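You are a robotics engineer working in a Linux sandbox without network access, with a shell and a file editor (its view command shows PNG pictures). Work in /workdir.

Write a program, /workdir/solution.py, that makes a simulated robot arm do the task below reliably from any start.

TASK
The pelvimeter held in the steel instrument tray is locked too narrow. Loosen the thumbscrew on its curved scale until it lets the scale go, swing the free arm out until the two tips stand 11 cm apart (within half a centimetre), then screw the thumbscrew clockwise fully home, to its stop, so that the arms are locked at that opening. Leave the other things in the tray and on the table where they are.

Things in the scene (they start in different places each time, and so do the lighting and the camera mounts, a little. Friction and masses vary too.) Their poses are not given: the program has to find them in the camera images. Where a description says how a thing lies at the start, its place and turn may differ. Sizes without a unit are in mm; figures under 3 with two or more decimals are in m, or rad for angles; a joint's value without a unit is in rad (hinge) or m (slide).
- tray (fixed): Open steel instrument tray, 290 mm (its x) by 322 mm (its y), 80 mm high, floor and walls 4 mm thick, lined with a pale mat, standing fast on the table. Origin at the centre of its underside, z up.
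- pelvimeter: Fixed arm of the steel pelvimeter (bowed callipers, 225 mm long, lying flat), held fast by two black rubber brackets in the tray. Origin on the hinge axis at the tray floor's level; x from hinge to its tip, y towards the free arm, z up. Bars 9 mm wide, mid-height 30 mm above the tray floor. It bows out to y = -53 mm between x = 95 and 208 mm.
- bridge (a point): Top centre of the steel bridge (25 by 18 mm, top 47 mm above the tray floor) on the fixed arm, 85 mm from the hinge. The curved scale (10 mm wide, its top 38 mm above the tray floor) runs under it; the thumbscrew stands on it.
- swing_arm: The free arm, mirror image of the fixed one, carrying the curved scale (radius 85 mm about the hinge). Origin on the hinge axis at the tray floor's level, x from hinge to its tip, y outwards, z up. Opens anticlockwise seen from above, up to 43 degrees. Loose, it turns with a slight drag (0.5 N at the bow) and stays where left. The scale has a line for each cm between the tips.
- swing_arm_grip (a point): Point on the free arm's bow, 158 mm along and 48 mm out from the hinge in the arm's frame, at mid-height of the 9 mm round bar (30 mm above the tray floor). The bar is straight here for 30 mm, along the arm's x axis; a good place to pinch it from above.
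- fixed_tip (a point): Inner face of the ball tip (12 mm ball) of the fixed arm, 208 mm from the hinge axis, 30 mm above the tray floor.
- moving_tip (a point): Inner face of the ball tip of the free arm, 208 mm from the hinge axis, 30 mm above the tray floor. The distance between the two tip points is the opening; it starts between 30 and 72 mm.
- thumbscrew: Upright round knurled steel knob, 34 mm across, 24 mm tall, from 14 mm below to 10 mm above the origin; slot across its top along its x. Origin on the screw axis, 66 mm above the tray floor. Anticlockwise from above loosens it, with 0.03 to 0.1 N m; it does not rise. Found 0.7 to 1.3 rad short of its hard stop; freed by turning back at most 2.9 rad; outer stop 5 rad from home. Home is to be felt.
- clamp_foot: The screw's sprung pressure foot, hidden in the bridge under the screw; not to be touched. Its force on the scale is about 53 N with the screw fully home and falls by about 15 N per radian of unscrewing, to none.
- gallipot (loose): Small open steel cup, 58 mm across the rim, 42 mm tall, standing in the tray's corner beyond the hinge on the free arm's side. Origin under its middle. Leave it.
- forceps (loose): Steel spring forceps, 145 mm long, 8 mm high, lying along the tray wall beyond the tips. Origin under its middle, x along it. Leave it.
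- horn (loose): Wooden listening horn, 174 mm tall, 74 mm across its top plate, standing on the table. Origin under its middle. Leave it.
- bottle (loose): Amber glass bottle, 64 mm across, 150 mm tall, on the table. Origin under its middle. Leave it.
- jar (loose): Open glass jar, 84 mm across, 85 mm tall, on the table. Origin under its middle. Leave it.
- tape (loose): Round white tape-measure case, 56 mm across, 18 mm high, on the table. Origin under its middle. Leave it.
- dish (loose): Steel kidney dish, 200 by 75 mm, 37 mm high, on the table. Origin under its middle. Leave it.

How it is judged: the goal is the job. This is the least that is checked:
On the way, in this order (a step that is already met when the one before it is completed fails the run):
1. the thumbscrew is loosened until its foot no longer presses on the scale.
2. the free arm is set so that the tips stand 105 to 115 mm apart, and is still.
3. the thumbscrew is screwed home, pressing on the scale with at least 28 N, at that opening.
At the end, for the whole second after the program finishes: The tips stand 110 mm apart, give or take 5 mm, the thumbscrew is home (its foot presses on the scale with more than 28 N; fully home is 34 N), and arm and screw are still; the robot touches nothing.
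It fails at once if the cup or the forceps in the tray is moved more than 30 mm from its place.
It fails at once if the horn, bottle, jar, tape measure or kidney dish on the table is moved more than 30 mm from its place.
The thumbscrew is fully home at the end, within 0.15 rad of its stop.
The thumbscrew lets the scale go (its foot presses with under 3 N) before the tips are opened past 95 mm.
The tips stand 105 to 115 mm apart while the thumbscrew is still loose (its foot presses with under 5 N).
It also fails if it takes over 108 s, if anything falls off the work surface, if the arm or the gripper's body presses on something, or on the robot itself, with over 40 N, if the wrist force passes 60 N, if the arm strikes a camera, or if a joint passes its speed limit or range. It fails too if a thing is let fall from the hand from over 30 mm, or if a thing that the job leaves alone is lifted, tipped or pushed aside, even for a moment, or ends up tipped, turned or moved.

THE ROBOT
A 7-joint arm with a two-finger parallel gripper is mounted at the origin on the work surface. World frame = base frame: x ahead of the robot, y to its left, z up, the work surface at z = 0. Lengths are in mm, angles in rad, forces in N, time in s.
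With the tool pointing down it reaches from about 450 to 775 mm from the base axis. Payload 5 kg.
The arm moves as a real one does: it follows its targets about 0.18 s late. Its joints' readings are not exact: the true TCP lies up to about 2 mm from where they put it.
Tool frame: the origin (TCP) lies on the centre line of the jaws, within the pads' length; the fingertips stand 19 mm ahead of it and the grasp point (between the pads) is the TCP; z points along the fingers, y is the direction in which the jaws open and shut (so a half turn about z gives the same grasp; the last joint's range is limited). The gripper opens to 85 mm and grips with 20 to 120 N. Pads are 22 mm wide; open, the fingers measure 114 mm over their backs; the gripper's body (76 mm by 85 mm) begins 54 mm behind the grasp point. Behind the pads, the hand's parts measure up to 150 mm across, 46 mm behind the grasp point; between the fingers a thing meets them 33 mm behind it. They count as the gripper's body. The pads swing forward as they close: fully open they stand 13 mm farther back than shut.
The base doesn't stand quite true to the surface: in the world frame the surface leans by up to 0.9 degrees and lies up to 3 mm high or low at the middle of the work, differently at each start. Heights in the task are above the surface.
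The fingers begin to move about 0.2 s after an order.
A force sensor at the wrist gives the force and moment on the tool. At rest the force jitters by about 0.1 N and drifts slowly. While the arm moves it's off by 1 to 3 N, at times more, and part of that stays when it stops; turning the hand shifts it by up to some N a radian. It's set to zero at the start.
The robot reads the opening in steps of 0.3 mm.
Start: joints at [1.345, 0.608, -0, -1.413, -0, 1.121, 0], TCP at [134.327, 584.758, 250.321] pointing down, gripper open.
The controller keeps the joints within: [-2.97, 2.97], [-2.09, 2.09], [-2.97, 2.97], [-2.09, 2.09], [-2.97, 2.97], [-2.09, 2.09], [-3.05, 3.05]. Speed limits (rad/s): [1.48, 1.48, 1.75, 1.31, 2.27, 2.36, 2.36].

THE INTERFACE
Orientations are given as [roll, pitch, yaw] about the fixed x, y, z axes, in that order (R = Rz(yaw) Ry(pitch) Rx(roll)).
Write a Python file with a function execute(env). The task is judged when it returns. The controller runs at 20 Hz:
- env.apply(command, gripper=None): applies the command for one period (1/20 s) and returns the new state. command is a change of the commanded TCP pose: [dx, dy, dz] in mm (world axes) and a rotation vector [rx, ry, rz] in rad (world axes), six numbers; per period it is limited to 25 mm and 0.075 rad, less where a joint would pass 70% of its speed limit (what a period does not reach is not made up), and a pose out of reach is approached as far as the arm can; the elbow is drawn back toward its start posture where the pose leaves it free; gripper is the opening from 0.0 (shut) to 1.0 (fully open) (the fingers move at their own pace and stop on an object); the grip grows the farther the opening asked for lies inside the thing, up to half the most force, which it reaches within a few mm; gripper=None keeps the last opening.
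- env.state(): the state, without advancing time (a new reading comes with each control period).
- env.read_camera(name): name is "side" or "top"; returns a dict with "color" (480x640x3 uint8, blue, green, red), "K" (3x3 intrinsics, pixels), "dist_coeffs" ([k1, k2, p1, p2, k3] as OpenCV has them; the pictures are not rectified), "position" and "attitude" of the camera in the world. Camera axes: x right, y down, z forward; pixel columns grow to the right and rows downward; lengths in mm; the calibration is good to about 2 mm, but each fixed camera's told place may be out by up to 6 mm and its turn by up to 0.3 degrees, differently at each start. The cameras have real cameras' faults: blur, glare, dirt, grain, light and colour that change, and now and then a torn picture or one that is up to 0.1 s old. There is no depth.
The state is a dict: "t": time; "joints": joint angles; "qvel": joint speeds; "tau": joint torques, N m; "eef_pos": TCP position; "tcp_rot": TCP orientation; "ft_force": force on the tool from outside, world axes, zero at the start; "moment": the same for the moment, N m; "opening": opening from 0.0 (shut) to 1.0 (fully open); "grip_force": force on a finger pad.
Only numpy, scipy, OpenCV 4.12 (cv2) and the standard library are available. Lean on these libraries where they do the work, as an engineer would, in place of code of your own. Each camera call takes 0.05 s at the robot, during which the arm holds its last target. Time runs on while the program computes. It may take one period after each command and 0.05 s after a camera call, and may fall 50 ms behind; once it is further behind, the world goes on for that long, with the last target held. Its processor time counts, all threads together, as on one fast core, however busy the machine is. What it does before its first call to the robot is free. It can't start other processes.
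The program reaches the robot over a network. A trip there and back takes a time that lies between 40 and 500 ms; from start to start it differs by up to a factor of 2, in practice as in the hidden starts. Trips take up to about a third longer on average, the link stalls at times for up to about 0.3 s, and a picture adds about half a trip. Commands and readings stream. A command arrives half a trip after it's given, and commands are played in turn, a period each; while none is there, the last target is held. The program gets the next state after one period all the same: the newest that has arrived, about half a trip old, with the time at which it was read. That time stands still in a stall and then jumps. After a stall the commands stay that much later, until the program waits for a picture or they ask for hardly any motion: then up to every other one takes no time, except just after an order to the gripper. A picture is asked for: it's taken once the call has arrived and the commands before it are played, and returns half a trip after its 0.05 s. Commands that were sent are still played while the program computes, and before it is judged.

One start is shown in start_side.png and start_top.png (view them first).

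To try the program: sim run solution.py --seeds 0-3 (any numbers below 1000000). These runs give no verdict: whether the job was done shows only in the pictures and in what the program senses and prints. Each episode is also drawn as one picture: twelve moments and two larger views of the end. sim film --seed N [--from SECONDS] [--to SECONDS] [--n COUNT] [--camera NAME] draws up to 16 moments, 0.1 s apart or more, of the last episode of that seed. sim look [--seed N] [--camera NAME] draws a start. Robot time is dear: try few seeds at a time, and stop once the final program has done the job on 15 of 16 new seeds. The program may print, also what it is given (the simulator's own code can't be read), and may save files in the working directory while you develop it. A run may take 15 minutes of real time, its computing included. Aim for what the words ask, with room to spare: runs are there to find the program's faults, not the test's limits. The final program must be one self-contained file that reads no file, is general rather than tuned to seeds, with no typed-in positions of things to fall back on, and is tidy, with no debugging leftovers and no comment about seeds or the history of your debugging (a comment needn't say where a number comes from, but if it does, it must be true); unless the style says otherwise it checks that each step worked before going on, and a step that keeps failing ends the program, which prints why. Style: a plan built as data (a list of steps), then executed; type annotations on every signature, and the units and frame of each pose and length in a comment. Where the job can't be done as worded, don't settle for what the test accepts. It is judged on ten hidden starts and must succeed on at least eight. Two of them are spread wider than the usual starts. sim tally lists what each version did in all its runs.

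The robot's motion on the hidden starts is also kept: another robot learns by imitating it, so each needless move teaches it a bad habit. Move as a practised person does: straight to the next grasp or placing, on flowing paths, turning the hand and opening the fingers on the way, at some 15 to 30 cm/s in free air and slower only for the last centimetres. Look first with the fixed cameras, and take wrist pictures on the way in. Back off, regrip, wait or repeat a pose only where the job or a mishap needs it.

View /workdir/start_side.png

View /workdir/start_top.png

```bash
cd /workdir; ls -la; sim --help; sim run --help; sim look --help; sim film --help; nproc; python3 -V
```

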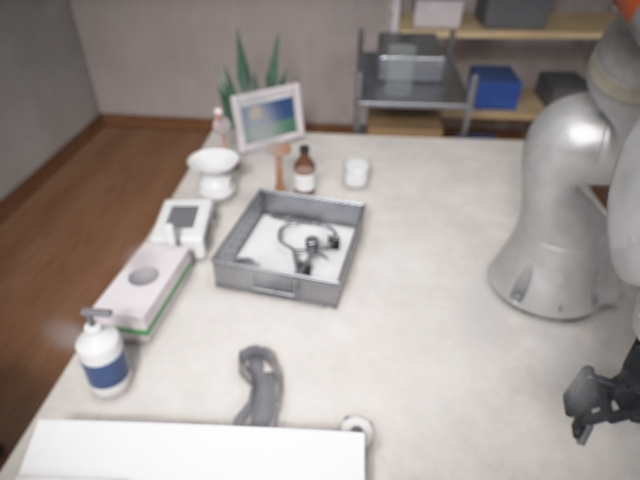

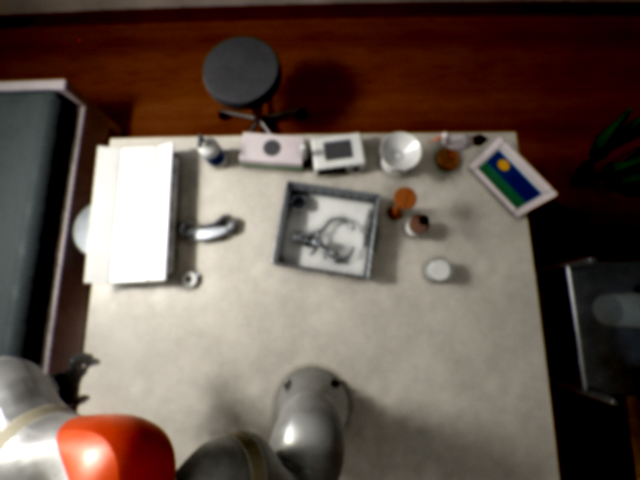

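```text
total 632
drwxr-xr-x  3 agent agent   4096 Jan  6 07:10 .
drwxr-xr-x 23 root  root    4096 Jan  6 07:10 ..
drwxr-xr-x  2 agent agent   4096 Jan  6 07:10 pics
-rw-r--r--  1 agent agent 321883 Jan  1  1970 start_side.png
-rw-r--r--  1 agent agent 310813 Jan  1  1970 start_top.png
usage: sim [-h] {run,look,film,tally} ...

positional arguments:
  {run,look,film,tally}

options:
  -h, --help            show this help message and exit
usage: sim run [-h] [--seeds SEEDS] [--film] program

positional arguments:
  program

options:
  -h, --help     show this help message and exit
  --seeds SEEDS
  --film
usage: sim look [-h] [--seed SEED] [--camera CAMERA]

options:
  -h, --help       show this help message and exit
  --seed SEED
  --camera CAMERA
usage: sim film [-h] [--seed SEED] [--from START] [--to STOP] [--n N]
                [--camera CAMERA]

options:
  -h, --help       show this help message and exit
  --seed SEED
  --from START
  --to STOP
  --n N
  --camera CAMERA
4
Python 3.13.15
```

```bash
cd /workdir; mkdir -p data; cat > grab.py <<'E'
import numpy as np, pickle, time, os
def execute(env):
    s=env.state(); print(s)
    out=[]
    for i in range(6):
        for n in ("top","side"):
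            c=env.read_camera(n); c['name']=n; out.append(c)
            print(n, env.state()['t'])
    for c in out[:2]: print({k:v for k,v in c.items() if k!='color'})
    k=len([f for f in os.listdir('/workdir/data') if f.startswith('g')])
    pickle.dump(out,open('/workdir/data/g%d.pkl'%k,'wb'))
E
sim run grab.py --seeds 0; ls data pics; sim look --seed 1; python3 -c "import cv2,scipy,numpy;print(cv2.__version__,scipy.__version__,numpy.__version__)"; pip list 2>/dev/null
```

```text
seed 0: ran (6.97 s, 0.07 s of it while the program computed)
  peaks (forces smoothed over 0.04 s; joint_speed as a share of its limit): {'wrist_N': 0.03, 'joint_speed': 0.0}
  printed:
    {'t': 0.0, 'joints': array([ 1.34499644e+00,  6.07798103e-01,  7.05362226e-06, -1.41319822e+00,
            1.06719274e-07,  1.12058963e+00,  6.90994032e-06]), 'qvel': array([-3.05836553e-03, -1.25175577e-03, -2.38660998e-03,  3.38859785e-05,
            1.23660003e-03,  4.49876808e-03,  3.78518372e-04]), 'tau': array([-1.54942407e-01, -5.84390556e+01, -5.68586273e-01,  2.38228261e+01,
           -6.52166581e-01,  1.87724738e-02,  1.56627286e-02]), 'eef_pos': array([134.32589885, 584.76195479, 250.32287377]), 'tcp_rot': array([-3.14158853e+00, -6.70143530e-06,  1.34499527e+00]), 'ft_force': array([0., 0., 0.]), 'moment': array([-0.00141999, -0.0009185 , -0.0021359 ]), 'grip_force': 0.0, 'opening': 0.9985128805620607}
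    top 0.3333
    side 0.7917
    top 1.25
    side 1.7167
    top 2.1833
    side 2.65
    top 3.125
    side 3.5833
    top 4.0583
    side 4.525
    top 5.0
    side 5.4583
    {'K': array([[334.85714286,   0.        , 323.78571429],
           [  0.        , 334.85714286, 239.5       ],
           [  0.        ,   0.        ,   1.        ]]), 'dist_coeffs': array([-0.0212,  0.    ,  0.    ,  0.    ,  0.    ]), 'position': array([ 328.64477417,  -70.62079383, 1192.39361858]), 'attitude': array([-2.94063681,  0.01050093, -1.59705361]), 'name': 'top'}
    {'K': array([[500.2,   0. , 316.6],
           [  0. , 500.2, 238.5],
           [  0. ,   0. ,   1. ]]), 'dist_coeffs': array([0.069, 0.   , 0.   , 0.   , 0.   ]), 'position': array([436.1710372 , 943.04010155, 787.5854381 ]), 'attitude': array([-2.18708745, -0.0161585 , -3.0096224 ]), 'name': 'side'}
1 run
data:
g0.pkl

pics:
picture: /workdir/pics/look_1.png
4.12.0 1.16.1 2.3.5
```

```bash
cd /workdir; cat > grab.py <<'E'
import numpy as np, pickle, time, os
def execute(env):
    out=[]
    for i in range(3):
        for n in ("top","side"):
            c=env.read_camera(n); c['name']=n; out.append(c)
    print(env.state()['t'])
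    for c in out[:2]: print(c['position'],c['attitude'],c['K'][0],c['dist_coeffs'][0])
    k=len([f for f in os.listdir('/workdir/data') if f.startswith('g')])
    pickle.dump(out,open('/workdir/data/g%d.pkl'%k,'wb'))
E
for s in 1 2 3 4 5 6 7; do sim run grab.py --seeds $s; done; ls data
cat > util.py <<'E'
import numpy as np, cv2, pickle
from scipy.spatial.transform import Rotation as R
def proj(c,P):
    P=np.asarray(P,float); Rm=R.from_euler('xyz',c['attitude']).as_matrix()
    q=(P-c['position'])@Rm; x=q[...,:2]/q[...,2:]; r2=(x**2).sum(-1,keepdims=True)
    x=x*(1+c['dist_coeffs'][0]*r2)
    return x*np.array([c['K'][0,0],c['K'][1,1]])+c['K'][:2,2]
def rect(c,img,cx,cy,z,half=250,res=0.8):
    g=np.arange(-half,half,res); X,Y=np.meshgrid(cx+g,cy-g)
    uv=proj(c,np.stack([X,Y,X*0+z],-1)).astype(np.float32)
    return cv2.remap(img,uv[...,0],uv[...,1],cv2.INTER_CUBIC)
E
python3 -c "
from util import *
for h in (0,1):
  rows=[]
  for n in (0,1):
    r=[]
    for k in range(4*h,4*h+4):
      d=pickle.load(open(f'data/g{k}.pkl','rb')); r.append(rect(d[n],d[n]['color'],600,0,34,280,1.1))
    rows.append(np.hstack(r))
  cv2.imwrite(f'v{h}.png',np.vstack(rows))
"
```

View /workdir/v0.png

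View /workdir/v1.png

View /workdir/pics/look_1.png

```text
seed 1: ran (4.28 s)
  peaks (forces smoothed over 0.04 s; joint_speed as a share of its limit): {'wrist_N': 0.03, 'joint_speed': 0.0}
  printed:
    2.8333
    [ 325.8924146   -49.09595577 1213.56932358] [-2.94466994  0.00805932 -1.61176883] [334.85714286   0.         323.78571429] -0.0212
    [445.3639397  964.56017086 791.3439272 ] [-2.1863404   0.00531945 -3.03796723] [500.2   0.  316.6] 0.069
1 run
seed 2: ran (3.39 s)
  peaks (forces smoothed over 0.04 s; joint_speed as a share of its limit): {'wrist_N': 0.03, 'joint_speed': 0.0}
  printed:
    1.9917
    [ 319.05177461  -45.78805463 1215.07363263] [-2.93368523  0.00831667 -1.68022719] [334.85714286   0.         323.78571429] -0.0212
    [429.65697628 959.33456627 822.38382493] [-2.20090064e+00  1.13832780e-03 -3.00350507e+00] [500.2   0.  316.6] 0.069
1 run
seed 3: ran (3.27 s)
  peaks (forces smoothed over 0.04 s; joint_speed as a share of its limit): {'wrist_N': 0.03, 'joint_speed': 0.0}
  printed:
    1.875
    [ 317.2129586   -55.17835335 1211.36528719] [-2.95187894  0.01018093 -1.54759333] [334.85714286   0.         323.78571429] -0.0212
    [403.94329903 970.08012811 777.2325875 ] [-2.15417545  0.0071534  -3.01474287] [500.2   0.  316.6] 0.069
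1 run
seed 4: ran (3.18 s, 0.06 s of it while the program computed)
  peaks (forces smoothed over 0.04 s; joint_speed as a share of its limit): {'wrist_N': 0.03, 'joint_speed': 0.0}
  printed:
    1.7333
    [ 322.61476518  -59.97476693 1219.27615605] [-2.93966233 -0.00550616 -1.48060718] [334.85714286   0.         323.78571429] -0.0212
    [458.28277933 938.90230489 806.69904405] [-2.19414751 -0.01481205 -3.05422571] [500.2   0.  316.6] 0.069
1 run
seed 5: ran (3.18 s)
  peaks (forces smoothed over 0.04 s; joint_speed as a share of its limit): {'wrist_N': 0.03, 'joint_speed': 0.0}
  printed:
    1.8
    [ 321.11645974  -53.73603314 1201.16908625] [-2.9443811  -0.00351511 -1.58678961] [334.85714286   0.         323.78571429] -0.0212
    [418.78649241 950.25778253 808.5713477 ] [-2.18481045  0.02368944 -3.02952652] [500.2   0.  316.6] 0.069
1 run
seed 6: ran (3.6 s, 0.05 s of it while the program computed)
  peaks (forces smoothed over 0.04 s; joint_speed as a share of its limit): {'wrist_N': 0.03, 'joint_speed': 0.0}
  printed:
    2.1417
    [ 360.85041442  -67.39602319 1208.74880427] [-2.96692208e+00 -9.27990292e-04 -1.55818709e+00] [334.85714286   0.         323.78571429] -0.0212
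    [444.60294782 948.07274331 795.98550458] [-2.17090218 -0.02998122 -3.0259535 ] [500.2   0.  316.6] 0.069
1 run
seed 7: ran (3.73 s)
  peaks (forces smoothed over 0.04 s; joint_speed as a share of its limit): {'wrist_N': 0.03, 'joint_speed': 0.0}
  printed:
    2.3083
    [ 299.23099635  -74.07202247 1194.35543536] [-2.9185935   0.00440251 -1.45931575] [334.85714286   0.         323.78571429] -0.0212
    [411.88627341 935.53432519 809.5302797 ] [-2.21790521  0.03155925 -3.03374968] [500.2   0.  316.6] 0.069
1 run
g0.pkl
g1.pkl
g2.pkl
g3.pkl
g4.pkl
g5.pkl
g6.pkl
g7.pkl
```

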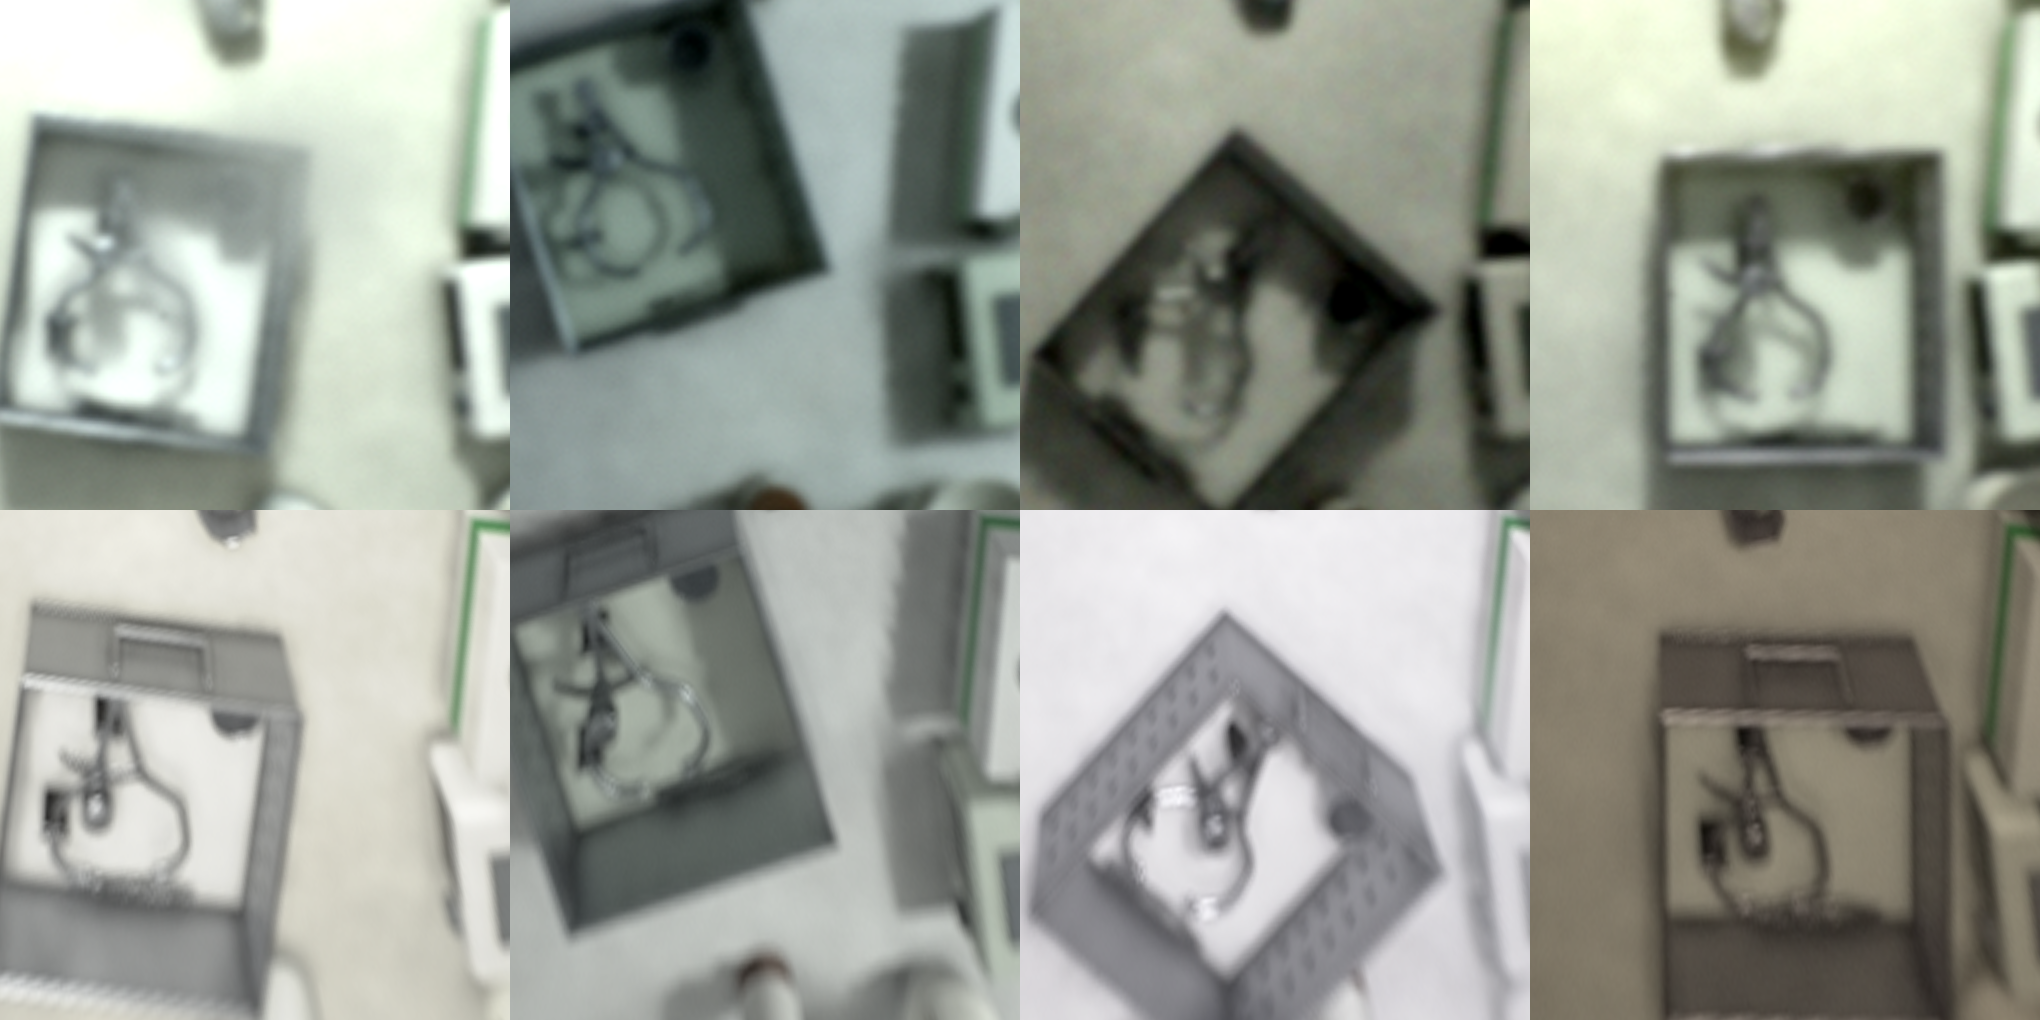

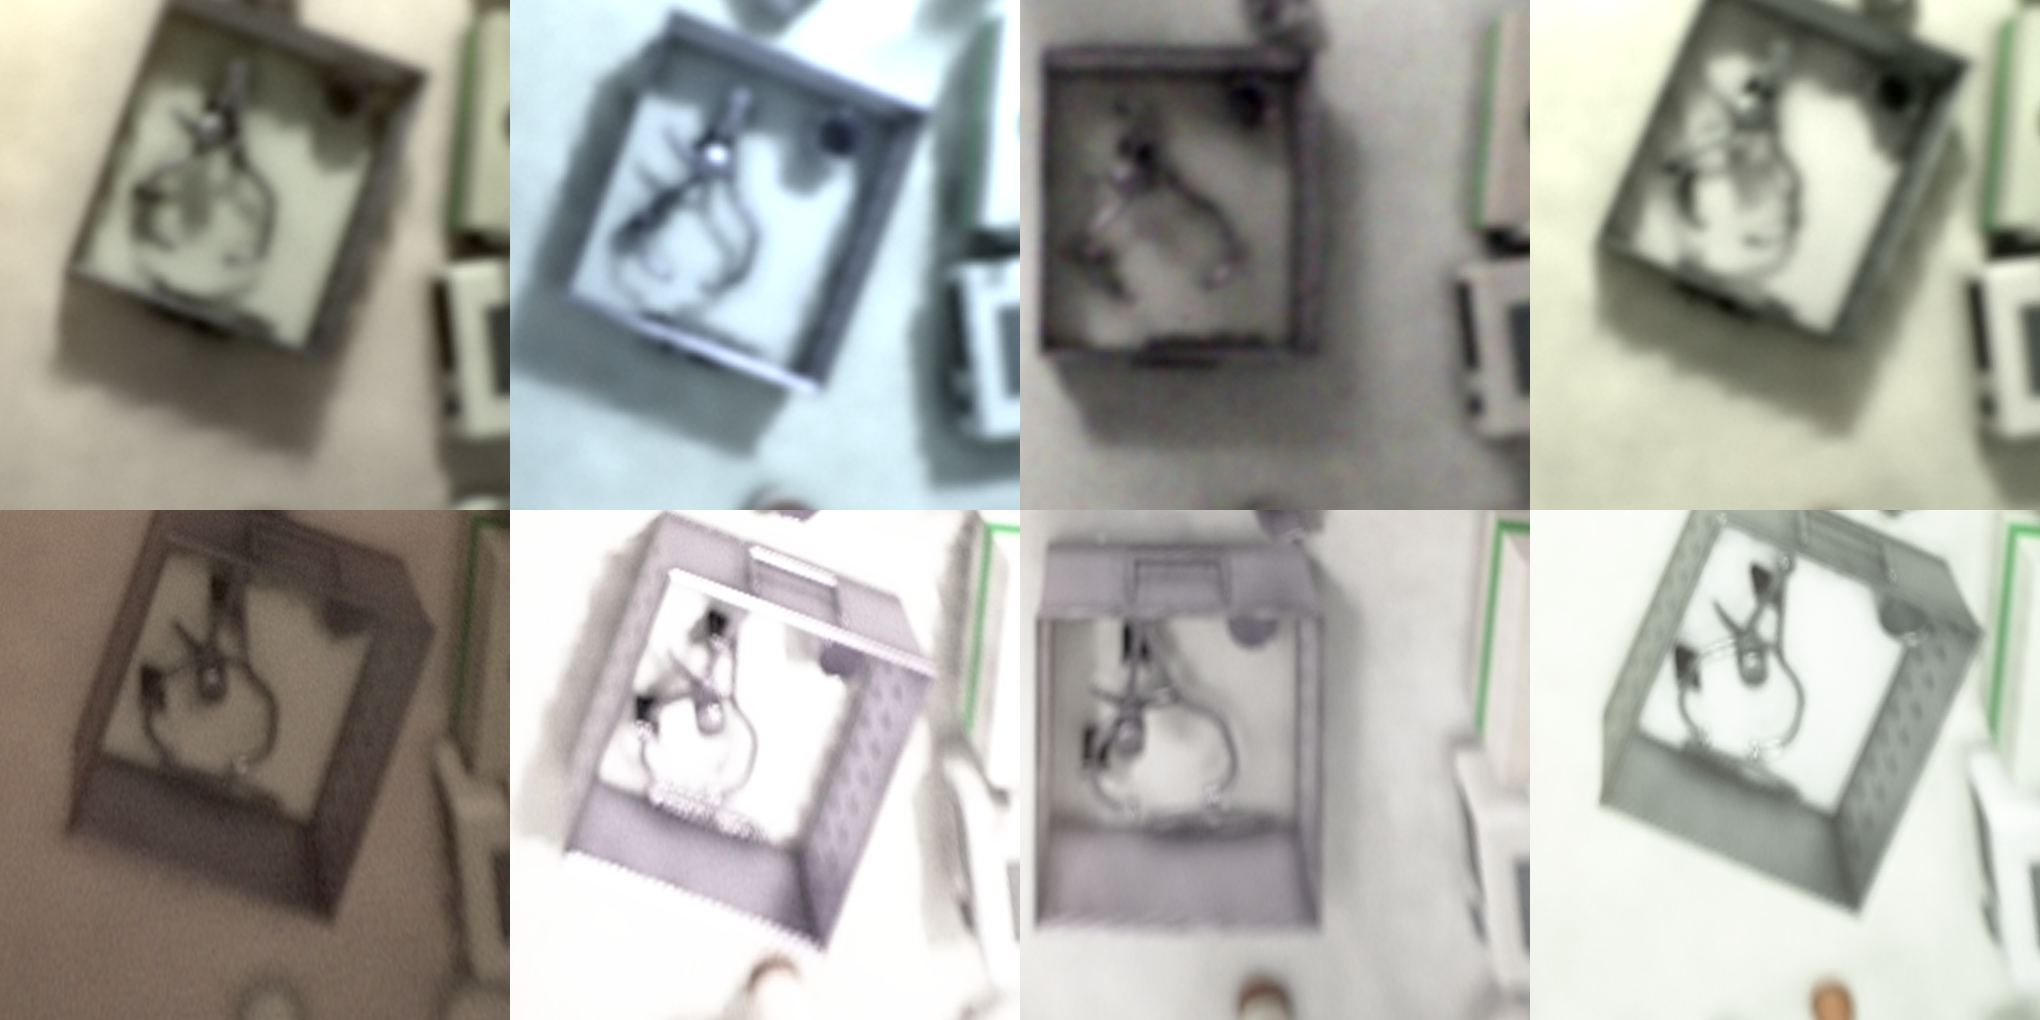

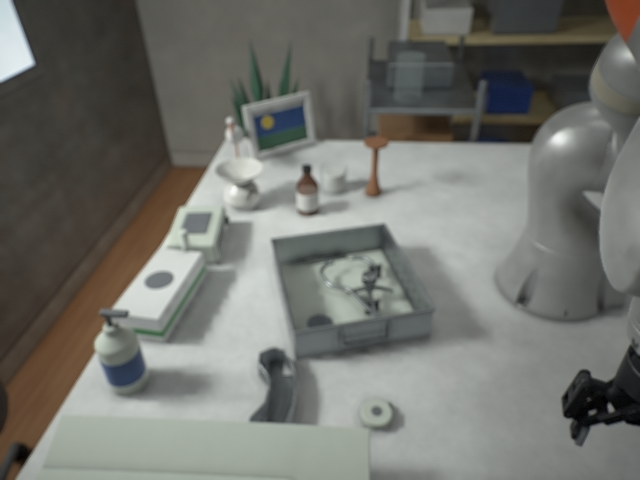

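```bash
cd /workdir; ls pics; sim film --seed 3 --n 2; python3 -c "
from util import *
cs=[(490,-10),(480,130),(540,-30),(545,-40),(550,110),(560,80),(490,70),(540,110)]
for h in (0,1):
  rows=[]
  for n in (0,1):
    r=[]
    for k in range(4*h,4*h+4):
      d=pickle.load(open(f'data/g{k}.pkl','rb')); im=np.mean([c['color'] for c in d[n::2]],0).astype(np.float32)
      u,v=proj(d[n],[*cs[k],34]).astype(int); w=55 if n==0 else 80
      im=im[v-w:v+w,u-w:u+w]; im=(im-im.min())/(im.max()-im.min())*255
      r.append(cv2.resize(im,(500,500),interpolation=cv2.INTER_CUBIC))
    rows.append(np.hstack(r))
  cv2.imwrite(f'v{h}.png',np.vstack(rows))
"
```

View /workdir/v0.png

View /workdir/v1.png

```text
look_1.png
picture: /workdir/pics/part_0_3.png
[ WARN:0@1.141] global loadsave.cpp:1063 imwrite_ Unsupported depth image for selected encoder is fallbacked to CV_8U.
```

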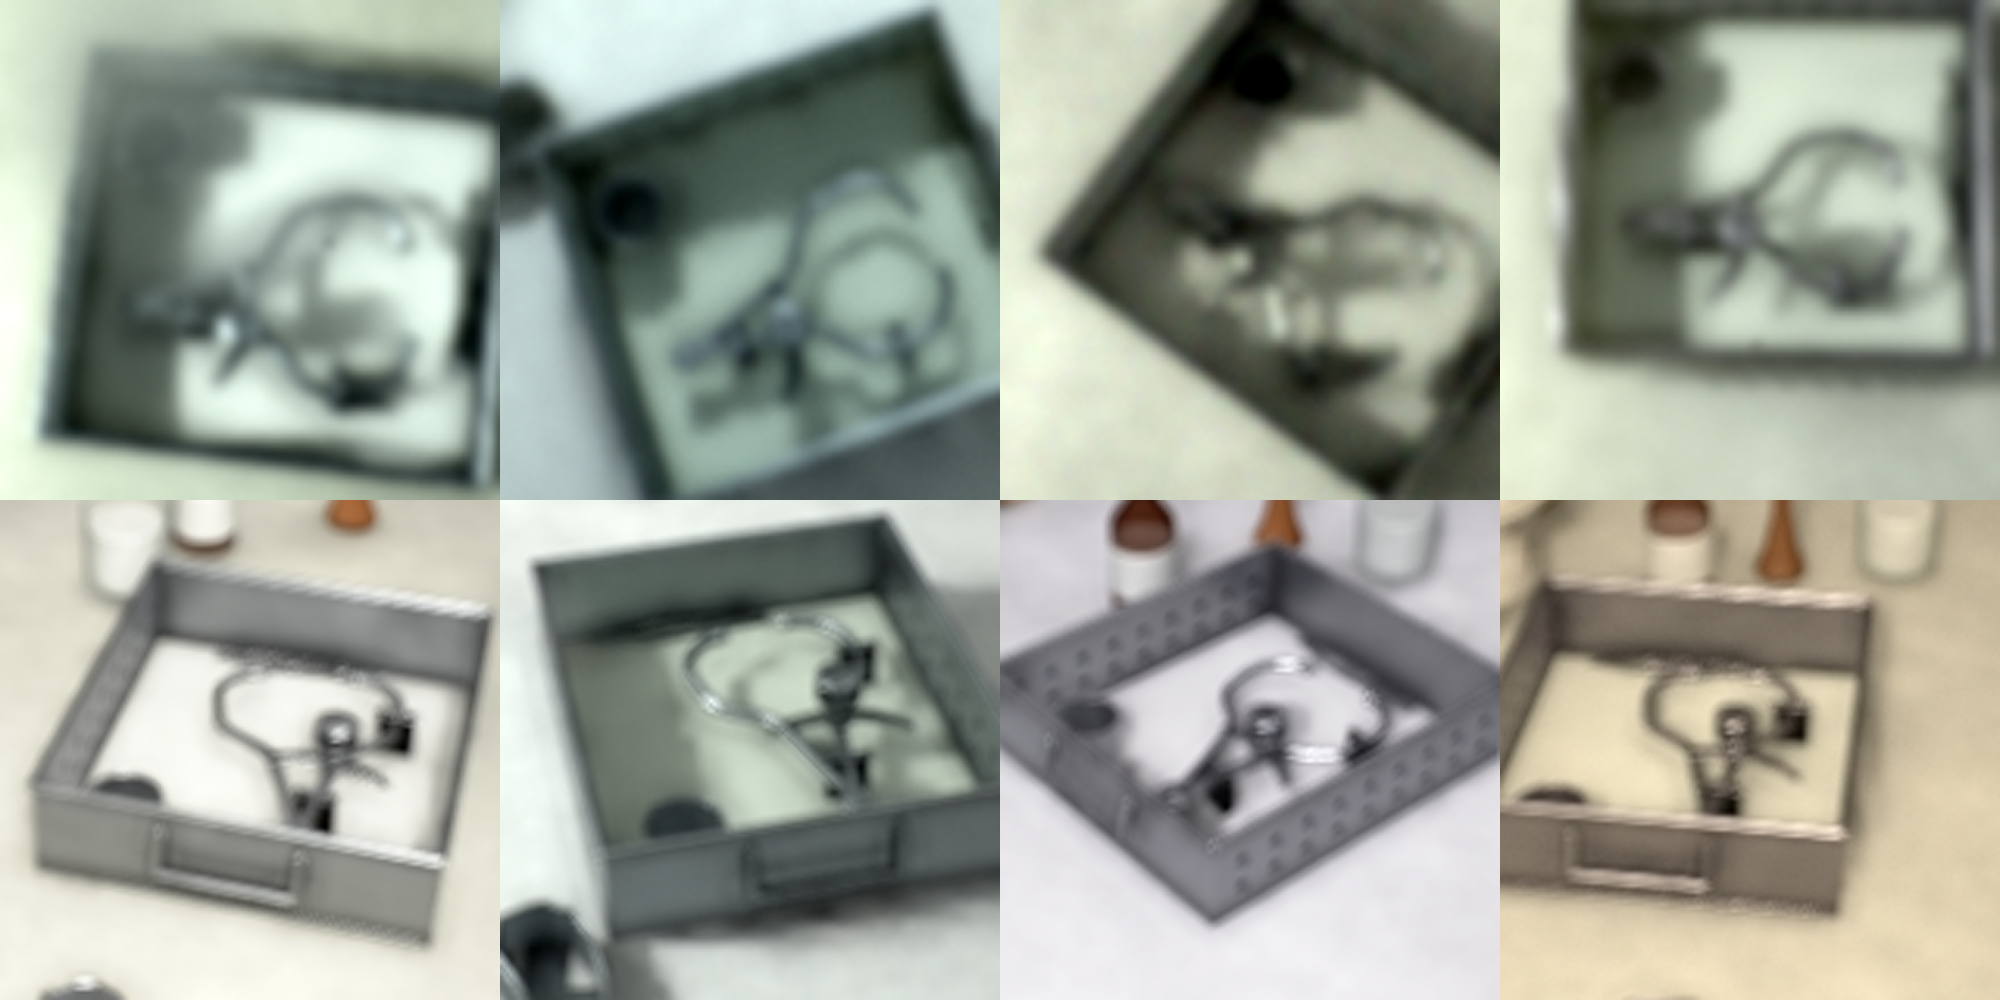

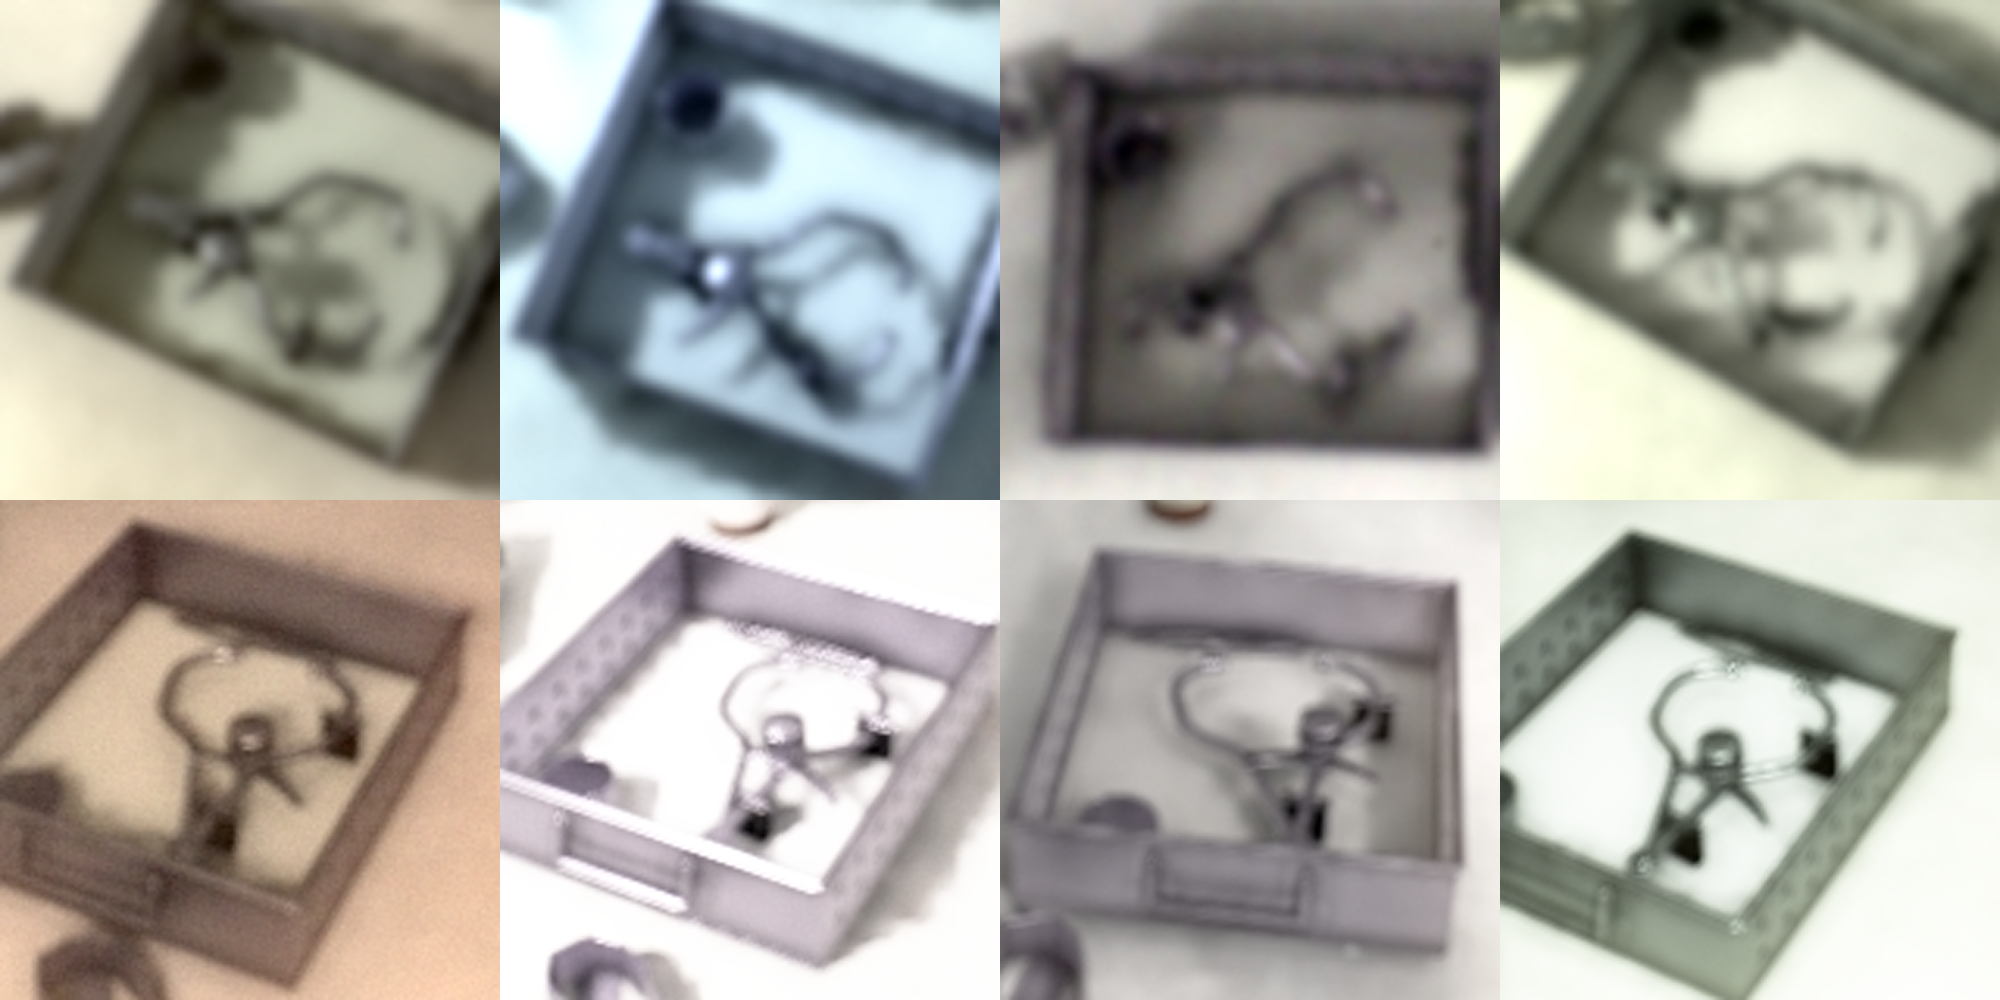

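```bash
cd /workdir; cat > tray0.py <<'E'
from util import *
import time
from scipy.ndimage import map_coordinates
from scipy.optimize import minimize
def load(k):
    d=pickle.load(open(f'data/g{k}.pkl','rb'))
    for c in d[:2]:
        g=cv2.cvtColor(c['color'],cv2.COLOR_BGR2GRAY).astype(np.float32); c['g']=np.log(g+10)
    return d[:2]
L,W=161,145
def coarse(cams):
    res=4; half=480; best=[]
    ims=[]
    for c in cams:
        im=cv2.GaussianBlur(rect(c,c['g'],550,0,80,half,res),(0,0),0.8); ims.append(im)
    n=ims[0].shape[0]
    for a in np.arange(-90,90,2.):
        M=cv2.getRotationMatrix2D((n/2,n/2),-a,1); S=0
        for im in ims:
            r=cv2.warpAffine(im,M,(n,n),borderMode=cv2.BORDER_REPLICATE)
            gx=np.abs(cv2.Sobel(r,-1,1,0));gy=np.abs(cv2.Sobel(r,-1,0,1))
            ex=np.sqrt(np.clip(gx-gy,0,1)); ey=np.sqrt(np.clip(gy-gx,0,1))
            ex=cv2.blur(ex,(3,2*L//res)); ey=cv2.blur(ey,(2*W//res,3))
            w=round(W/res);l=round(L/res)
            S=S+np.sqrt(np.roll(ex,w,1)+1e-4)+np.sqrt(np.roll(ex,-w,1)+1e-4)+np.sqrt(np.roll(ey,l,0)+1e-4)+np.sqrt(np.roll(ey,-l,0)+1e-4)
        _,m,_,p=cv2.minMaxLoc(S); q=cv2.invertAffineTransform(M)@[*p,1]
        best.append((m,550-half+q[0]*res,half-q[1]*res,a))
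    best.sort(reverse=True); return best
if __name__=='__main__':
  T=[]
  for k in range(8):
    cams=load(k); t=time.time(); b=coarse(cams); print(k,np.round(b[0],2),np.round([x for x in b if abs(x[3]-b[0][3])>10][0],2),time.time()-t)
    _,x,y,a=b[0]; a=np.radians(a)
    g=np.arange(-180,180,0.75); X,Y=np.meshgrid(g,-g); col=[]
    for c in cams:
        uv=proj(c,np.stack([x+X*np.cos(a)-Y*np.sin(a),y+X*np.sin(a)+Y*np.cos(a),X*0+34],-1)).astype(np.float32)
        im=cv2.remap(c['g'],uv[...,0],uv[...,1],cv2.INTER_CUBIC); im=cv2.cvtColor(cv2.normalize(im,None,0,255,cv2.NORM_MINMAX).astype(np.uint8),cv2.COLOR_GRAY2BGR)
        for i in range(40,480,100): im[i,::3]=(0,0,255); im[::3,i]=(0,0,255)
        col.append(im)
    T.append(np.vstack(col))
  cv2.imwrite('v0.png',np.vstack([np.hstack(T[:4]),np.hstack(T[4:])]))
E
python3 tray0.py
```

View /workdir/v0.png

View /workdir/pics/part_0_3.png

```text
0 [  6.26 477.65 -26.19  -8.  ] [  5.4  483.01 -25.13  84.  ] 0.26985931396484375
1 [  6.94 476.02  85.31  18.  ] [  5.39 471.67  97.78 -68.  ] 0.2644803524017334
2 [  6.15 548.5  -79.38 -42.  ] [  5.22 557.71 -93.06  48.  ] 0.2595388889312744
3 [  6.88 614.   -48.     0.  ] [  6.25 598.   -48.   -90.  ] 0.26627111434936523
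4 [  6.53 589.84  83.79 -18.  ] [  5.91 572.15  81.12  72.  ] 0.2557339668273926
5 [  6.35 573.97  59.34 -22.  ] [  6.05 559.14  65.33  68.  ] 0.2596096992492676
6 [  6.03 486.    52.     0.  ] [  5.61 502.    36.   -90.  ] 0.2540256977081299
7 [  6.57 591.9  103.94 -24.  ] [  5.68 601.64  86.47  66.  ] 0.2532627582550049
```

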